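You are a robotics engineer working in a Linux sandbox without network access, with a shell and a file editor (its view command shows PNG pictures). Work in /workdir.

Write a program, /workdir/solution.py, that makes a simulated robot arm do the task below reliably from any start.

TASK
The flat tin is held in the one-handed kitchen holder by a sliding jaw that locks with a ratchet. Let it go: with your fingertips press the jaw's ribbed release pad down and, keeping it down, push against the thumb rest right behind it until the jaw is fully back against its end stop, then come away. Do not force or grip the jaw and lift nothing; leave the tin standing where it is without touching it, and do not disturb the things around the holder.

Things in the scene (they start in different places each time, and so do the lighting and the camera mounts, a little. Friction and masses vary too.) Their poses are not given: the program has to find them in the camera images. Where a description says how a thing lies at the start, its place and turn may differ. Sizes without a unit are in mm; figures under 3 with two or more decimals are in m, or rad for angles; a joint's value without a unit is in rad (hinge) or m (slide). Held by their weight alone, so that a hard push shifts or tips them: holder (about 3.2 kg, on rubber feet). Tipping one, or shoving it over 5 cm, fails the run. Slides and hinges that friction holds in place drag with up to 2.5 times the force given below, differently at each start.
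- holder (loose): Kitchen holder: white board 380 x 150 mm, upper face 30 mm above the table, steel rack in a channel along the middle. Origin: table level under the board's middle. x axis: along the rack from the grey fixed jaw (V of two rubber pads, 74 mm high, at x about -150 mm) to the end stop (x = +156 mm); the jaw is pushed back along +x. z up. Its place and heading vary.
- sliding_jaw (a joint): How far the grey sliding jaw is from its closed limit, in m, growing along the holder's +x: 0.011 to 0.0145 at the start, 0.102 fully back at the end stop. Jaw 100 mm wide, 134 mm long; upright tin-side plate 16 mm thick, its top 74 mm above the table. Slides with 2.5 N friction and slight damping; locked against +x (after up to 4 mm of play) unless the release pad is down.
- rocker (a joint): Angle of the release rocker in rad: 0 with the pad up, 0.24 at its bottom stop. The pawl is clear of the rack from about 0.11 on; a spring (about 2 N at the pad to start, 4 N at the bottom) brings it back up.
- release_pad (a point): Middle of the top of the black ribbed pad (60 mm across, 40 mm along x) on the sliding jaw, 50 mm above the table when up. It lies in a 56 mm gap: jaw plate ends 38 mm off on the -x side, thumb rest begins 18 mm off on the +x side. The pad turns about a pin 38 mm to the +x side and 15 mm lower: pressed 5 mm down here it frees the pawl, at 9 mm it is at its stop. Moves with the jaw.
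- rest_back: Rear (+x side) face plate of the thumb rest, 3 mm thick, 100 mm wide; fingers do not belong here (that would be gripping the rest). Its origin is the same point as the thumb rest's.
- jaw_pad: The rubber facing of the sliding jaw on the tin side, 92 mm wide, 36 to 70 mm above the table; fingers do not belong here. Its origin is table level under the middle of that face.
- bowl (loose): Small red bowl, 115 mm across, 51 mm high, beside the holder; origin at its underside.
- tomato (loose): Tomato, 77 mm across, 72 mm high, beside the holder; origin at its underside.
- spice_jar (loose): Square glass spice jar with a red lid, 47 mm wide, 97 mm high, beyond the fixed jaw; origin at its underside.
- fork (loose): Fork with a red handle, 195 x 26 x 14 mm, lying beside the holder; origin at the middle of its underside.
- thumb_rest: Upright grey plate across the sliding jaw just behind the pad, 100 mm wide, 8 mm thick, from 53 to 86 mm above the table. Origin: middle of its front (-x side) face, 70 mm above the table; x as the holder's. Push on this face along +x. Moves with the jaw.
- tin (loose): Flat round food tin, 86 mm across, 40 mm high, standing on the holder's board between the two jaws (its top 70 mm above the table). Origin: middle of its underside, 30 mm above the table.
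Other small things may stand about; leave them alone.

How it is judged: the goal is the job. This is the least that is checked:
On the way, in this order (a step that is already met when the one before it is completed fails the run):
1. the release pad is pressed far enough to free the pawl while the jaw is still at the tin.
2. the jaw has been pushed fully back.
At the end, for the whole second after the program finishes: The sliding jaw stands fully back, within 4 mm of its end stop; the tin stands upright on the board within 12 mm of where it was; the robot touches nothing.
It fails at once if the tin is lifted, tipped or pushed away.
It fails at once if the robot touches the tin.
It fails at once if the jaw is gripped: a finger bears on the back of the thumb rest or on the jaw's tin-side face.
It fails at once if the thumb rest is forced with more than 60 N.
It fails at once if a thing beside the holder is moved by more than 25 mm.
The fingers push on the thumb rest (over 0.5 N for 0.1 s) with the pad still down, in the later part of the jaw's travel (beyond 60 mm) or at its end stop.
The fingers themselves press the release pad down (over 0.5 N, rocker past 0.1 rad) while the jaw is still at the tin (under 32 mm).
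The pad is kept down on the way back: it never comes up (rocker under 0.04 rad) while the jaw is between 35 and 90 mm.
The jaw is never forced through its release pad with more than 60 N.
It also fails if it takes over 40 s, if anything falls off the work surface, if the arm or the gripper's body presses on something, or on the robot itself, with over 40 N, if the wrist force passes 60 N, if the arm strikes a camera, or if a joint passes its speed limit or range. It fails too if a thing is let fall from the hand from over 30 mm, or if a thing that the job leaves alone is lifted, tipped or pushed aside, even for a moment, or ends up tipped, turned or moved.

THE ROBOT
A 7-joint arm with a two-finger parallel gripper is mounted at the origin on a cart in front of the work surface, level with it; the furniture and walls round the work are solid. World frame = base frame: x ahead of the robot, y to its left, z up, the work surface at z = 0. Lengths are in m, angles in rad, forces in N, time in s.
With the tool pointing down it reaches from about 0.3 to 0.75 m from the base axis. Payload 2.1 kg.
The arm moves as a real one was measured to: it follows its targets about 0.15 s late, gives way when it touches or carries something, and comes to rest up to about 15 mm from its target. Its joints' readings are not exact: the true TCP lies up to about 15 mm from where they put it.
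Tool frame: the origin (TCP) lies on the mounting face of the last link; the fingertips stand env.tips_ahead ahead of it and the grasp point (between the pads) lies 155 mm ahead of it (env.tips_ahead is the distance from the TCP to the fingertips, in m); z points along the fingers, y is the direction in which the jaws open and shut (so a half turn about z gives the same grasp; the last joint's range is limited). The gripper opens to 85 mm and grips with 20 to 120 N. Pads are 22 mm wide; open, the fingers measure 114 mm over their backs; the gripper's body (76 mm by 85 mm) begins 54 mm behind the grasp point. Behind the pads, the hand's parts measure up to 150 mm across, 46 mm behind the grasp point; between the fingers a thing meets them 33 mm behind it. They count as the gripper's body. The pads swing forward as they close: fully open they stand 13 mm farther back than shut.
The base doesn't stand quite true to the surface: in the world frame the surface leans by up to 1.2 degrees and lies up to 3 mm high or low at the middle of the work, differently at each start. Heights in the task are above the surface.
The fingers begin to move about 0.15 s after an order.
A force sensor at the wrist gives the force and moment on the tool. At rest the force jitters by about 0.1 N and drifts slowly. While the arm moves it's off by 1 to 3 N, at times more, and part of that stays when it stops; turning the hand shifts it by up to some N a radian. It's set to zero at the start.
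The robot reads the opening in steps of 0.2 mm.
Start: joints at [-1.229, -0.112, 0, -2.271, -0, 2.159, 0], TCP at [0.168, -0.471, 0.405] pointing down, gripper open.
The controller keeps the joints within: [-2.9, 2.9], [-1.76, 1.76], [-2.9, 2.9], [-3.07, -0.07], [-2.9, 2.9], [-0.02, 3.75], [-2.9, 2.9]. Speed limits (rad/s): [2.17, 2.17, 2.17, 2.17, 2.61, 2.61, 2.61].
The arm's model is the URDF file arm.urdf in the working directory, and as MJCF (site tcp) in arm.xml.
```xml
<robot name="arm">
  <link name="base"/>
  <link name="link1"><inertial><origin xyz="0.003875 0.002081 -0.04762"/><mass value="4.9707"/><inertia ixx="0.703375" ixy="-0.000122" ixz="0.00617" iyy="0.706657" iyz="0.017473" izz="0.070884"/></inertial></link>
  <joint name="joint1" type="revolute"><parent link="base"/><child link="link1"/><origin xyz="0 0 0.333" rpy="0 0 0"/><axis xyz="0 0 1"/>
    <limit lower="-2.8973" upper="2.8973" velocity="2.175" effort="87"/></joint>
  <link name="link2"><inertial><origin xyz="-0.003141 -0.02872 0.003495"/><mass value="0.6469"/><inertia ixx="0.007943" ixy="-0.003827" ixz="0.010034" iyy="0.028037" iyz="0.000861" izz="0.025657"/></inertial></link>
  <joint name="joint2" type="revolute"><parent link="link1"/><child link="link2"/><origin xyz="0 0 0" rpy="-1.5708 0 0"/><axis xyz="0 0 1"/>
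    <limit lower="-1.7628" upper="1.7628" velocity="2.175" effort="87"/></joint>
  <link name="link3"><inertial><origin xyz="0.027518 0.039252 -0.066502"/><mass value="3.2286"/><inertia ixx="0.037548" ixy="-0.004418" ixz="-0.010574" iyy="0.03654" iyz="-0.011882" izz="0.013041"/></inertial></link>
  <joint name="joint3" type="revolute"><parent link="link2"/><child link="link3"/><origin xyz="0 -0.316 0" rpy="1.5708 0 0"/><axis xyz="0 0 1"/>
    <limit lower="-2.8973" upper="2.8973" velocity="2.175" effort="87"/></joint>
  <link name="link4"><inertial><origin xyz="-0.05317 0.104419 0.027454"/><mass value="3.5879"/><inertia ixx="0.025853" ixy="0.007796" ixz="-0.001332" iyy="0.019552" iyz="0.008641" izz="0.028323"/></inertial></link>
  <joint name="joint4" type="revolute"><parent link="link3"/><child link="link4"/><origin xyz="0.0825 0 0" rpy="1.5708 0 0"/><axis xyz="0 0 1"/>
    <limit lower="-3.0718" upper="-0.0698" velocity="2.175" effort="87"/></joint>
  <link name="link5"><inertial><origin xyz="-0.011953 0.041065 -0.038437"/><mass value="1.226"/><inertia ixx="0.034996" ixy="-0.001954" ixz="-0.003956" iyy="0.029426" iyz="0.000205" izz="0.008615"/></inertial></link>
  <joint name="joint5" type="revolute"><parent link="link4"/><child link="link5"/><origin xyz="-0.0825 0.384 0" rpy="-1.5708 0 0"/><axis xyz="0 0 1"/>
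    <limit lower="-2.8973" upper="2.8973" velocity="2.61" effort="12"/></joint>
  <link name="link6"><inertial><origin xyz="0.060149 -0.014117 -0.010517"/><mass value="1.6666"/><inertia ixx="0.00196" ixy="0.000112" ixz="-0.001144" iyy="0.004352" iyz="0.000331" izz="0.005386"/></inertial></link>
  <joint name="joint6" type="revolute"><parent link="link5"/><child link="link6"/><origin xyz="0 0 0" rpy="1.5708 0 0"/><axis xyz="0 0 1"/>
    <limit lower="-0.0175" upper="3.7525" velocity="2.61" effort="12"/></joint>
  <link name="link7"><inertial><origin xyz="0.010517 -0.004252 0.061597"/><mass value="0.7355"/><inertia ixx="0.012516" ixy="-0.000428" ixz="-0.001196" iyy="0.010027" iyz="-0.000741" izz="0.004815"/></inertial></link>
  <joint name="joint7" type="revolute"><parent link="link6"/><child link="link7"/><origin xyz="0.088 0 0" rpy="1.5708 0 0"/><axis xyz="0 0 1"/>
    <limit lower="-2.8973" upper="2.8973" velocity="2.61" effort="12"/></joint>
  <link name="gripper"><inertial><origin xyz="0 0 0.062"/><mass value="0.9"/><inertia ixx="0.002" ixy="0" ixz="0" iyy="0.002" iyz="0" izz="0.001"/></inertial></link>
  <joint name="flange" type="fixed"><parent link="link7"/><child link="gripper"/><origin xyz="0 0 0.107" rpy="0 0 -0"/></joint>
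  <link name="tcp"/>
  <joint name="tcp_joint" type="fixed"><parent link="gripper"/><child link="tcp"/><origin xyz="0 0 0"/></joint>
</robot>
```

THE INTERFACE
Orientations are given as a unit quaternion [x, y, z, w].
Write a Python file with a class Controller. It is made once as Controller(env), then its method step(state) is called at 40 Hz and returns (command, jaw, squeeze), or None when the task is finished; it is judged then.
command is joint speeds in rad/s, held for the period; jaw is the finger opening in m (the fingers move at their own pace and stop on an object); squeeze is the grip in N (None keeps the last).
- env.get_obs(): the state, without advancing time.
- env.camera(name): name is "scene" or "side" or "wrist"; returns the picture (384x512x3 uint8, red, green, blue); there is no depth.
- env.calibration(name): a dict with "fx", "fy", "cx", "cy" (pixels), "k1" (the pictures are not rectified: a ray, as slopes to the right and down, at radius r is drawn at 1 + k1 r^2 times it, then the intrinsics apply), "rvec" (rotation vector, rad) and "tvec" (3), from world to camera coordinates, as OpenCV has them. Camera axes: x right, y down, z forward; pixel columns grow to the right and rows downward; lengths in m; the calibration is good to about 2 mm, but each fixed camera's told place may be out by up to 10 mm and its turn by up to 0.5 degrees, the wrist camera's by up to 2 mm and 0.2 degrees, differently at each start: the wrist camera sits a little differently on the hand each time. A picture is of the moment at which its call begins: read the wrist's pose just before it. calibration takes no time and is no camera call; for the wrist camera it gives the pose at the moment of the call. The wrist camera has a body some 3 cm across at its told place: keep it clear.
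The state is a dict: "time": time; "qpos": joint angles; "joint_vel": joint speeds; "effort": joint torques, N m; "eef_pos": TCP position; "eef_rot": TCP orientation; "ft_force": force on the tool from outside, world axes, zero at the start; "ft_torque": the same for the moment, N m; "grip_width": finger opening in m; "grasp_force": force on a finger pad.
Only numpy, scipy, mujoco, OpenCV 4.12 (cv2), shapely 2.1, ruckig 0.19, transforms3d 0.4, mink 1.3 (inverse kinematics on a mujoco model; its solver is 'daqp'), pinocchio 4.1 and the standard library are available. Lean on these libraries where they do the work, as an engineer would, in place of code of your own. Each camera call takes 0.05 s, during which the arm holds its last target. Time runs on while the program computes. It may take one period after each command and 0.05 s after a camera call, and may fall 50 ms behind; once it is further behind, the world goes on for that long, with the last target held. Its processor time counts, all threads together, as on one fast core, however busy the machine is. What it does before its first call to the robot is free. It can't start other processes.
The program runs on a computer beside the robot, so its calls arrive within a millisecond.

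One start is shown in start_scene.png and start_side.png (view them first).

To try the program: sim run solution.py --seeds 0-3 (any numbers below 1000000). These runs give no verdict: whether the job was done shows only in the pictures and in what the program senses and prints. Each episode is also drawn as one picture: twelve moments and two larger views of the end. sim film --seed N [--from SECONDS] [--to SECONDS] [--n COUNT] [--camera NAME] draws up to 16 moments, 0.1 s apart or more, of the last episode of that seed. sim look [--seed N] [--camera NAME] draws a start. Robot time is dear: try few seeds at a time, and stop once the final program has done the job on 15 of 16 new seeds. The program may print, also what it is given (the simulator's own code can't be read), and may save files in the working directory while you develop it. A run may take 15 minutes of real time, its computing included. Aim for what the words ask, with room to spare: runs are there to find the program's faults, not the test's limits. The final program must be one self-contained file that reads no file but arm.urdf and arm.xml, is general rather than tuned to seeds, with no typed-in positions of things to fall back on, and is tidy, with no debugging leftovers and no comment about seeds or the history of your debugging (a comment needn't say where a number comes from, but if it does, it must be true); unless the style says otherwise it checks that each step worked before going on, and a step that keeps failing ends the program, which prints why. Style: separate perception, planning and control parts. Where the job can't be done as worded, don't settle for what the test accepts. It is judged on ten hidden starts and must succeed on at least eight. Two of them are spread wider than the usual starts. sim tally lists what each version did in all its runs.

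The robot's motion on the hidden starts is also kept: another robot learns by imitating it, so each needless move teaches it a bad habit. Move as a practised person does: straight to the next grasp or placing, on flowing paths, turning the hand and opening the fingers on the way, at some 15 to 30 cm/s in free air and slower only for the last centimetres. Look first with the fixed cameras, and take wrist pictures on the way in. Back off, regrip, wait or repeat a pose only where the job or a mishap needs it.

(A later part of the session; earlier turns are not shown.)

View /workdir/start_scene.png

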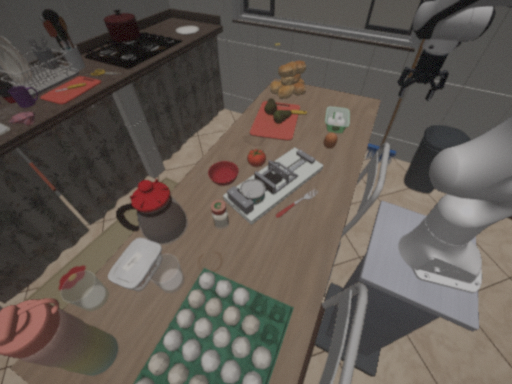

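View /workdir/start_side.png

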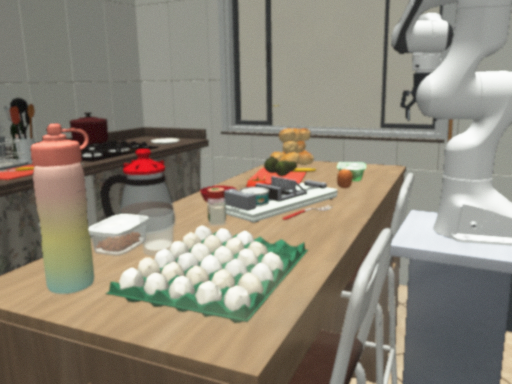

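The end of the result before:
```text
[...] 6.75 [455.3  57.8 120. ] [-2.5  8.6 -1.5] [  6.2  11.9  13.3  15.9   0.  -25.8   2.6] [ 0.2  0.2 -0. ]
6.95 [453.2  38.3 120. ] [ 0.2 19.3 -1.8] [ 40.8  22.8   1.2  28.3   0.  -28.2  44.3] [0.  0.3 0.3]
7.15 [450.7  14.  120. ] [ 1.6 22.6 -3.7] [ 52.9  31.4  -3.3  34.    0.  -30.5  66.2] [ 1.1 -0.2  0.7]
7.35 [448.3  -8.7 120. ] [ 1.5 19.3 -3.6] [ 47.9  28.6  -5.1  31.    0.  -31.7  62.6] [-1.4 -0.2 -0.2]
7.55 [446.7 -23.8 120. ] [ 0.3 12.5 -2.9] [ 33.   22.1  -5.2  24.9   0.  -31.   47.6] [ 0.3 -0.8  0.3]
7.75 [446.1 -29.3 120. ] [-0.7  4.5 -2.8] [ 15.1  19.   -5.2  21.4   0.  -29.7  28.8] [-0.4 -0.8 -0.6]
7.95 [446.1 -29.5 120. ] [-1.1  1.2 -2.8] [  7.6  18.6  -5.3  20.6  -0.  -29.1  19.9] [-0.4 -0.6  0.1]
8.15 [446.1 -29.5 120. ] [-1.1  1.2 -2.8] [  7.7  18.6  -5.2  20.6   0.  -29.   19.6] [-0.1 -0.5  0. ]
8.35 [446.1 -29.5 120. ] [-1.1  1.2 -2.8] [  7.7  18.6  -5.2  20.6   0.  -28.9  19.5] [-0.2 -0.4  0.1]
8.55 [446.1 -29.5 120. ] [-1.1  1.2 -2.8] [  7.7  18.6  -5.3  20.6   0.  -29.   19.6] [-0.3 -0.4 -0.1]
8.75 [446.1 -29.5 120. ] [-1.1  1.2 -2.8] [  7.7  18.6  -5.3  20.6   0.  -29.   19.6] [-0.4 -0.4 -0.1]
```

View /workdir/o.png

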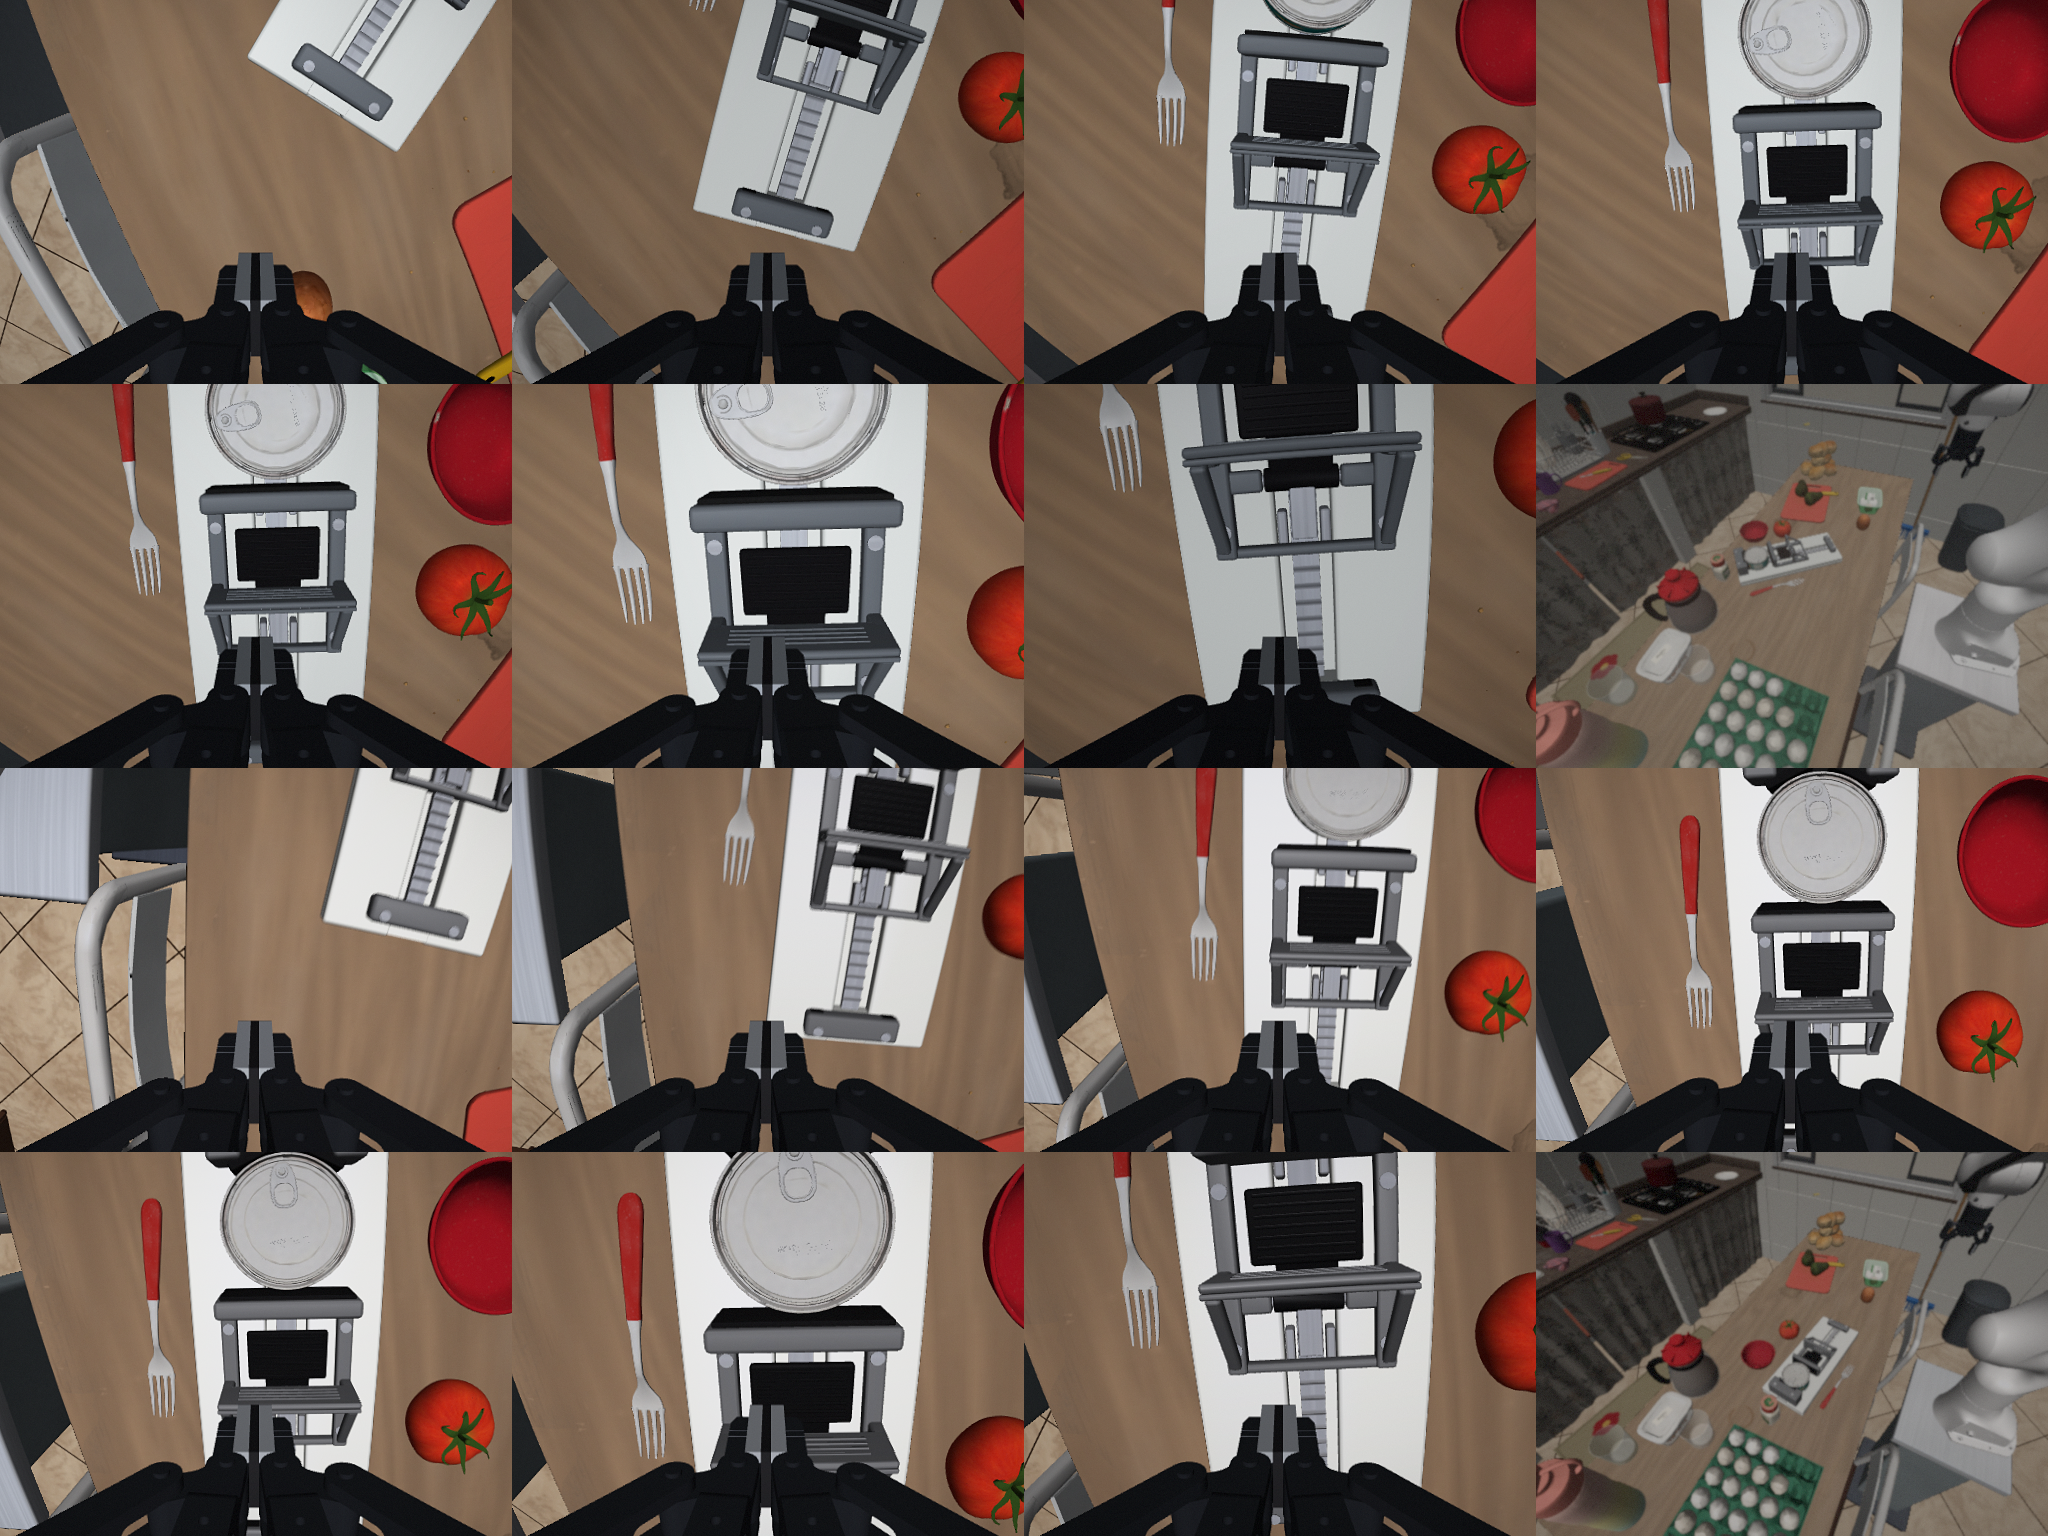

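```bash
cd /workdir; cat > solution.py <<'E'
"""Release the ratchet jaw of a kitchen holder with the fingertips and push it fully back.

Perception finds the holder in the scene camera and its release pad in the wrist camera.
Planning lays one curve from the hand to the pad. Control follows that curve, presses the
pad and pushes the jaw by feel, and comes away.
"""
from collections import deque
from dataclasses import dataclass

import cv2
import mink
import mujoco
import numpy as np
import ruckig
from scipy.interpolate import BPoly
from scipy.spatial.transform import Rotation, Slerp

DT = 1 / 40
UP = np.array([0.0, 0.0, 1.0])

# The holder, in m. Heights are above the table.
BOARD_LENGTH, BOARD_WIDTH, BOARD_TOP = 0.380, 0.150, 0.030
PAD_LENGTH, PAD_WIDTH, PAD_TOP = 0.040, 0.060, 0.050
PAD_START_X = -0.013        # pad's middle from the board's middle while the tin is held
PAD_TO_REST = 0.018         # pad's middle to the thumb rest's face
PAD_FREE_DEPTH = 0.005      # pressed this far the pad frees the pawl
LEAST_TRAVEL = 0.102 - 0.0145

FINGER_WIDTH = 0.022


class Mishap(Exception):
    """A step did not work; the message says why."""


@dataclass(frozen=True)
class Frame:
    """A level frame with the holder's axes."""
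    origin: np.ndarray
    heading: float

    @property
    def axes(self):
        return Rotation.from_euler("z", self.heading).as_matrix()

    def to_world(self, local):
        return self.origin + np.asarray(local) @ self.axes.T

    def to_local(self, world):
        return (world - self.origin) @ self.axes

    def shifted(self, x=0.0, y=0.0, z=0.0):
        return Frame(self.to_world([x, y, z]), self.heading)


# ---------------------------------------------------------------- perception

class Camera:
    """A camera's pose and lens at one moment."""

    def __init__(self, calibration):
        self.rotation = Rotation.from_rotvec(np.array(calibration["rvec"])).as_matrix()
        self.position = -self.rotation.T @ calibration["tvec"]
        self.focal = np.array([calibration["fx"], calibration["fy"]])
        self.centre = np.array([calibration["cx"], calibration["cy"]])
        self.k1 = calibration["k1"]

    def project(self, points):
        rays = (points - self.position) @ self.rotation.T
        slopes = rays[..., :2] / np.maximum(rays[..., 2:], 1e-3)
        # The cap keeps points far out of view from folding back into the picture.
        r2 = np.minimum((slopes ** 2).sum(-1, keepdims=True), 2.0)
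        return slopes * (1 + self.k1 * r2) * self.focal + self.centre

    def sees(self, points):
        pixels = self.project(points)
        return bool(np.all((pixels > 0) & (pixels < 2 * self.centre)))

    def top_view(self, picture, frame, xs, ys):
        """The picture redrawn on the frame's xy plane: columns are xs, rows are ys."""
        x, y = np.meshgrid(xs, ys)
        pixels = self.project(frame.to_world(np.dstack([x, y, np.zeros_like(x)])))
        view = cv2.remap(picture, pixels.astype(np.float32), None, cv2.INTER_LINEAR)
        return view.astype(np.float32)


def whiteness(view):
    """High where the view is both bright and colourless."""
    return np.maximum(2 * view.min(2) - view.max(2), 0)


def find_holder(camera, picture):
    """Rough frame of the release pad, from the board's outline in a fixed camera."""
    cell, half = 0.005, 44
    xs, ys = np.arange(0.05, 1.05, cell), np.arange(-0.7, 0.7, cell)
    white = whiteness(camera.top_view(picture, Frame(BOARD_TOP * UP, 0.0), xs, ys))
    u, v = np.meshgrid(*2 * [np.arange(-half, half + 1) * cell])
    matches = []
    for heading in np.radians(np.arange(0, 180, 3)):
        c, s = np.cos(heading), np.sin(heading)
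        outside = np.maximum(abs(c * u + s * v) - BOARD_LENGTH / 2,
                             abs(c * v - s * u) - BOARD_WIDTH / 2)
        rim = (outside > -0.02) & (outside < 0)
        surround = (outside > 0.005) & (outside < 0.03)
        template = (rim / rim.sum() - surround / surround.sum()).astype(np.float32)
        _, contrast, _, (col, row) = cv2.minMaxLoc(cv2.matchTemplate(white, template, cv2.TM_CCORR))
        matches.append((contrast, xs[col + half], ys[row + half], heading))
    contrast, x, y, heading = max(matches)
    if contrast < 0.2 * np.percentile(white, 99.5):
        raise Mishap("the holder's board is not in the scene picture")

    def bareness(board):
        """The board is bare beside the rack at +x; the tin and fixed jaw cover it at -x."""
        beside = np.linspace(0.025, 0.05, 5)
        view = camera.top_view(picture, board, np.linspace(0.09, 0.14, 10), np.r_[-beside, beside])
        return np.percentile(view.mean(2), 30)

    ends = [Frame(np.array([x, y, BOARD_TOP]), h) for h in (heading, heading - np.pi)]
    return max(ends, key=bareness).shifted(x=PAD_START_X, z=PAD_TOP - BOARD_TOP)


def fit_edge(strength, xs, ys):
    """Offset and slope of the strongest line running roughly along x in an edge map."""
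    rows = strength.argmax(0)
    cols = np.flatnonzero(strength.max(0) > 0.3 * strength.max())
    x, y = xs[cols], ys[rows[cols]]
    slopes = np.linspace(-0.2, 0.2, 41)
    offsets = y - slopes[:, None] * x
    agree = (abs(offsets[:, :, None] - offsets[:, None, :]) < 0.0015)
    votes = agree.sum(2)
    if votes.max(initial=0) < len(xs) / 4:
        raise Mishap("the board's edges are not in the wrist picture")
    inliers = agree[np.unravel_index(votes.argmax(), votes.shape)]
    slope, offset = np.polyfit(x[inliers], y[inliers], 1)
    return offset, slope


def align_to_board(camera, picture, pad):
    """Correct the pad frame's heading, height and sideways place from the board's long edges."""
    board = pad.shifted(z=BOARD_TOP - PAD_TOP)
    xs, ys = np.arange(-0.07, 0.11, 0.003), np.arange(-0.13, 0.13, 0.0005)
    view = cv2.blur(camera.top_view(picture, board, xs, ys), (1, 3))

    def rise(values):
        return cv2.filter2D(values, -1, np.float32([[-1], [-1], [-1], [0], [1], [1], [1]]))

    # From table to board the picture turns whiter and less brown; at the jaw's edges only whiter.
    whiter = rise(whiteness(view))
    browner = rise((view[..., 0] - view[..., 2]) / (view.sum(2) + 60))
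    (right, right_slope), (left, left_slope) = (
        fit_edge(np.sqrt(np.maximum(-side * whiter, 0) * np.maximum(side * browner, 0))
                 * (side * ys > 0.02)[:, None], xs, ys)
        for side in (-1, 1))
    scale = BOARD_WIDTH / (left - right)
    if abs(scale - 1) > 0.2 or abs(left_slope - right_slope) > 0.08:
        raise Mishap("the edges in the wrist picture do not fit the board")
    middle = board.to_world([0, (left + right) / 2, 0])
    middle = camera.position + scale * (middle - camera.position)
    heading = board.heading + np.arctan((left_slope + right_slope) / 2)
    return Frame(middle, heading).shifted(z=PAD_TOP - BOARD_TOP)


def find_pad(camera, picture, guess):
    """Frame at the middle of the release pad's top, from a wrist picture and a rough guess."""
    pad = align_to_board(camera, picture, guess)
    cell, border, depth = 0.0005, 8, 50
    xs, ys = np.arange(-0.075, 0.06, cell), np.arange(-0.04, 0.04, cell)
    grey = np.log(camera.top_view(picture, pad, xs, ys).mean(2) + 20)
    # The pad's tin-side part: black, with the board showing round three sides of it.
    template = np.ones((round(PAD_WIDTH / cell) + 2 * border, border + depth), np.float32)
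    template[border:-border, border:] = 0
    _, match, _, (col, row) = cv2.minMaxLoc(cv2.matchTemplate(grey, template, cv2.TM_CCOEFF_NORMED))
    if match < 0.65:
        raise Mishap("the release pad is not in the wrist picture")
    return pad.shifted(x=xs[col + border] + PAD_LENGTH / 2, y=ys[row + border] + PAD_WIDTH / 2)
E
cat > t3.py <<'E'
from solution import *
import pickle,glob,time
np.set_printoptions(precision=1,suppress=True,linewidth=200)
cv2.setNumThreads(1)
mm=cv2.minMaxLoc; last=[0]
def spy(r): o=mm(r); last[0]=o[1]; return o
cv2.minMaxLoc=spy
for f in sorted(glob.glob('data/start*')):
    c,i=pickle.load(open(f,'rb'))['scene']; t=time.process_time(); p=find_holder(Camera(c),i); t=time.process_time()-t
    b=p.shifted(x=-PAD_START_X,z=-.02); bs=np.linspace(0.025, 0.05, 5)
    print(p.origin*1e3,round(np.degrees(p.heading)),t,[np.percentile(Camera(c).top_view(i,Frame(b.origin,b.heading+k),np.linspace(.09,.14,10),np.r_[-bs,bs]).mean(2),30) for k in (0,np.pi)])
ims=[]
for f in sorted(glob.glob('data/fly*')):
    d=pickle.load(open(f,'rb')); g=find_holder(Camera(d['scene'][0]),d['scene'][1]); print(g)
    for k,(c,i,st) in enumerate(d['pics']):
        t=time.process_time()
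        try: p=find_pad(Camera(c),i,g); print(k,g.to_local(p.origin)*1e3,'%.2f'%np.degrees(p.heading-g.heading),'%.2f %.3f'%(last[0],time.process_time()-t))
        except Mishap as e: print(k,e,last); continue
        if k in (2,5):
            v=Camera(c).top_view(i,p,np.arange(-.1,.1,.0003),np.arange(-.09,.09,.0003))[:,:,::-1].astype(np.uint8).copy()
            cv2.rectangle(v,(int(.08/.0003),int(.06/.0003)),(int(.12/.0003),int(.12/.0003)),(0,255,0)); ims.append(v)
cv2.imwrite('o.png',np.vstack([np.hstack(ims[0::2]),np.hstack(ims[1::2])]))
E
python t3.py
```

View /workdir/o.png

```text
[609.7 -51.3  50. ] -138 0.054508790999999945 [np.float32(165.33333), np.float32(139.46667)]
[460.3  17.1  50. ] -69 0.04995463699999991 [np.float32(164.66667), np.float32(106.566666)]
[456.4  67.9  50. ] -96 0.05101616900000017 [np.float32(165.33333), np.float32(90.566666)]
[549.1 111.6  50. ] -63 0.04983211700000001 [np.float32(164.66667), np.float32(102.9)]
[582.3 -72.3  50. ] -78 0.05027133799999994 [np.float32(181.0), np.float32(110.0)]
[535.7  23.   50. ] -93 0.049795386 [np.float32(187.0), np.float32(111.700005)]
[588.4 -47.4  50. ] -105 0.05095558899999997 [np.float32(176.0), np.float32(97.46667)]
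[527.7 -22.3  50. ] -102 0.05019565700000017 [np.float32(181.66667), np.float32(110.9)]
[562.7  27.7  50. ] -102 0.05046413800000016 [np.float32(182.0), np.float32(127.63333)]
[556.    2.4  50. ] -72 0.05101663000000012 [np.float32(184.90001), np.float32(122.13333)]
[517.1 -94.1  50. ] -123 0.04916021599999998 [np.float32(169.66667), np.float32(128.16667)]
[500.1 -21.8  50. ] -141 0.04853822399999985 [np.float32(152.33333), np.float32(133.23334)]
Frame(origin=array([ 0.6, -0.1,  0.1]), heading=np.float64(-2.4085543677521746))
0 the board's edges are not in the wrist picture [33.22243118286133]
1 the release pad is not in the wrist picture [0.3280901312828064]
2 [-7.3 11.4  4.2] 3.12 0.98 0.013
3 [-7.6 13.1  4.5] 3.13 0.98 0.011
4 [-8.1 12.7  4.2] 3.17 0.97 0.011
5 [-8.4 11.5  4.1] 3.28 0.98 0.011
6 the release pad is not in the wrist picture [0.3986133933067322]
Frame(origin=array([0.5, 0.1, 0.1]), heading=np.float64(-1.6755160819145563))
0 the board's edges are not in the wrist picture [33.481929779052734]
1 [20.8 11.2  1.6] 2.73 0.92 0.011
2 [19.9 15.2  0.8] 2.74 0.97 0.011
3 [20.4 16.7  0.3] 2.78 0.97 0.012
4 [20.5 16.5 -0.1] 2.76 0.98 0.011
5 [19.  15.6 -0. ] 2.91 0.98 0.010
6 [20.4 11.6 -1.1] 2.97 0.97 0.012
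Frame(origin=array([0.5, 0.1, 0.1]), heading=np.float64(-1.0995574287564276))
0 the board's edges are not in the wrist picture [32.657745361328125]
1 the edges in the wrist picture do not fit the board [32.657745361328125]
2 [12.  -3.5  0.2] 0.61 0.97 0.011
3 [13.8 -2.4  0.8] 0.46 0.98 0.012
4 [13.3 -2.5  0.7] 0.47 0.97 0.011
5 [11.7 -2.6  0.7] 0.65 0.97 0.011
6 [12.4 -7.4 -0.7] 0.61 0.97 0.011
```

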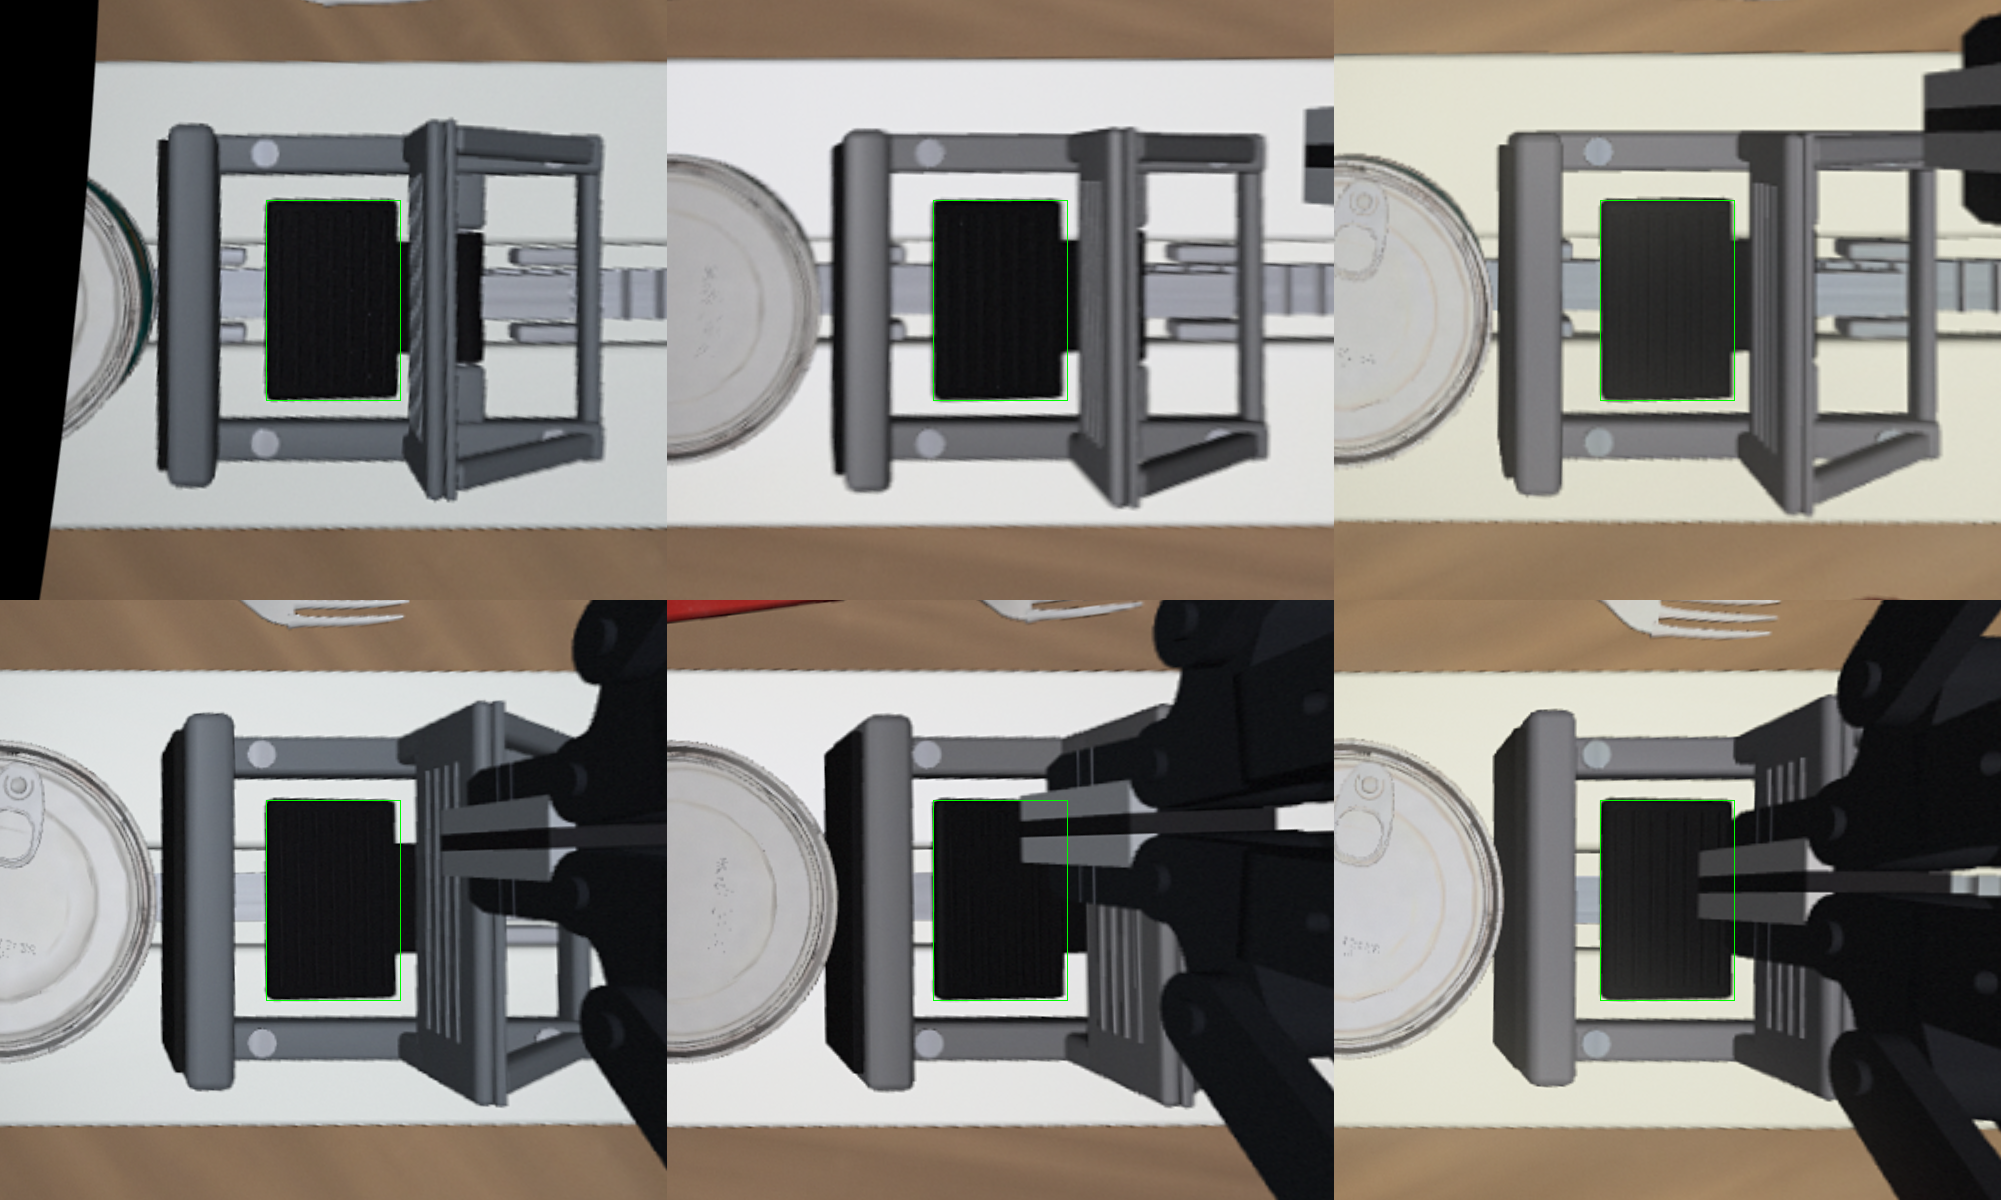

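```bash
cd /workdir; cat > t4.py <<'E'
from solution import *
import pickle,glob,time
np.set_printoptions(precision=2,suppress=True,linewidth=200)
for f in sorted(glob.glob('data/start*')):
    c,i=pickle.load(open(f,'rb'))['scene']; p=find_holder(Camera(c),i)
    b=p.shifted(x=-PAD_START_X,z=-.02); o=[]
    for xs,bs in ((np.linspace(.10,.145,10),np.linspace(0.02, 0.065, 10)),(np.linspace(.10,.18,17),np.linspace(0.002, 0.065, 14))):
        vs=[Camera(c).top_view(i,Frame(b.origin,b.heading+k),xs,np.r_[-bs,bs]).mean(2) for k in (0,np.pi)]
        o+=[g(vs[0])/g(vs[1]) for g in (np.mean,lambda v:np.percentile(v,20))]
    print(round(np.degrees(p.heading)),np.array(o))
rows=[]
for f in sorted(glob.glob('data/fly*')):
    d=pickle.load(open(f,'rb')); g=find_holder(Camera(d['scene'][0]),d['scene'][1])
    for k in (2,5):
        c,i,st=d['pics'][k]; p=find_pad(Camera(c),i,g); ims=[]
        print(p.to_local(Camera(c).position))
        for z in (.003,.024,.036):
            v=Camera(c).top_view(i,p.shifted(z=z),np.arange(-.07,.05,.0002),np.arange(0.015,.06,.0002))[:,:,::-1]
            v=(255*(v/255)**.6).astype(np.uint8).copy()
            for x in range(-60,50,10): cv2.line(v,((x+70)*5,0),((x+70)*5,60 if x else 120),(0,0,255))
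            ims.append(v)
        rows.append(np.hstack(ims))
cv2.imwrite('o.png',np.vstack(rows))
E
python t4.py
```

View /workdir/o.png

```text
-138 [1.19 1.41 1.22 1.33]
-69 [1.25 1.56 1.23 1.44]
-96 [1.35 1.87 1.26 1.38]
-63 [1.24 1.6  1.22 1.45]
-78 [1.35 1.67 1.36 1.57]
-93 [1.38 1.77 1.34 1.54]
-105 [1.38 1.83 1.36 1.7 ]
-102 [1.35 1.81 1.31 1.45]
-102 [1.29 1.77 1.22 1.37]
-72 [1.3  1.57 1.27 1.49]
-123 [1.26 1.72 1.24 1.38]
-141 [1.16 1.28 1.22 1.44]
[-0.02 -0.03  0.29]
[-0.07 -0.01  0.2 ]
[-0.06 -0.04  0.29]
[-0.1  -0.01  0.21]
[-0.07 -0.05  0.29]
[-0.09  0.    0.21]
```

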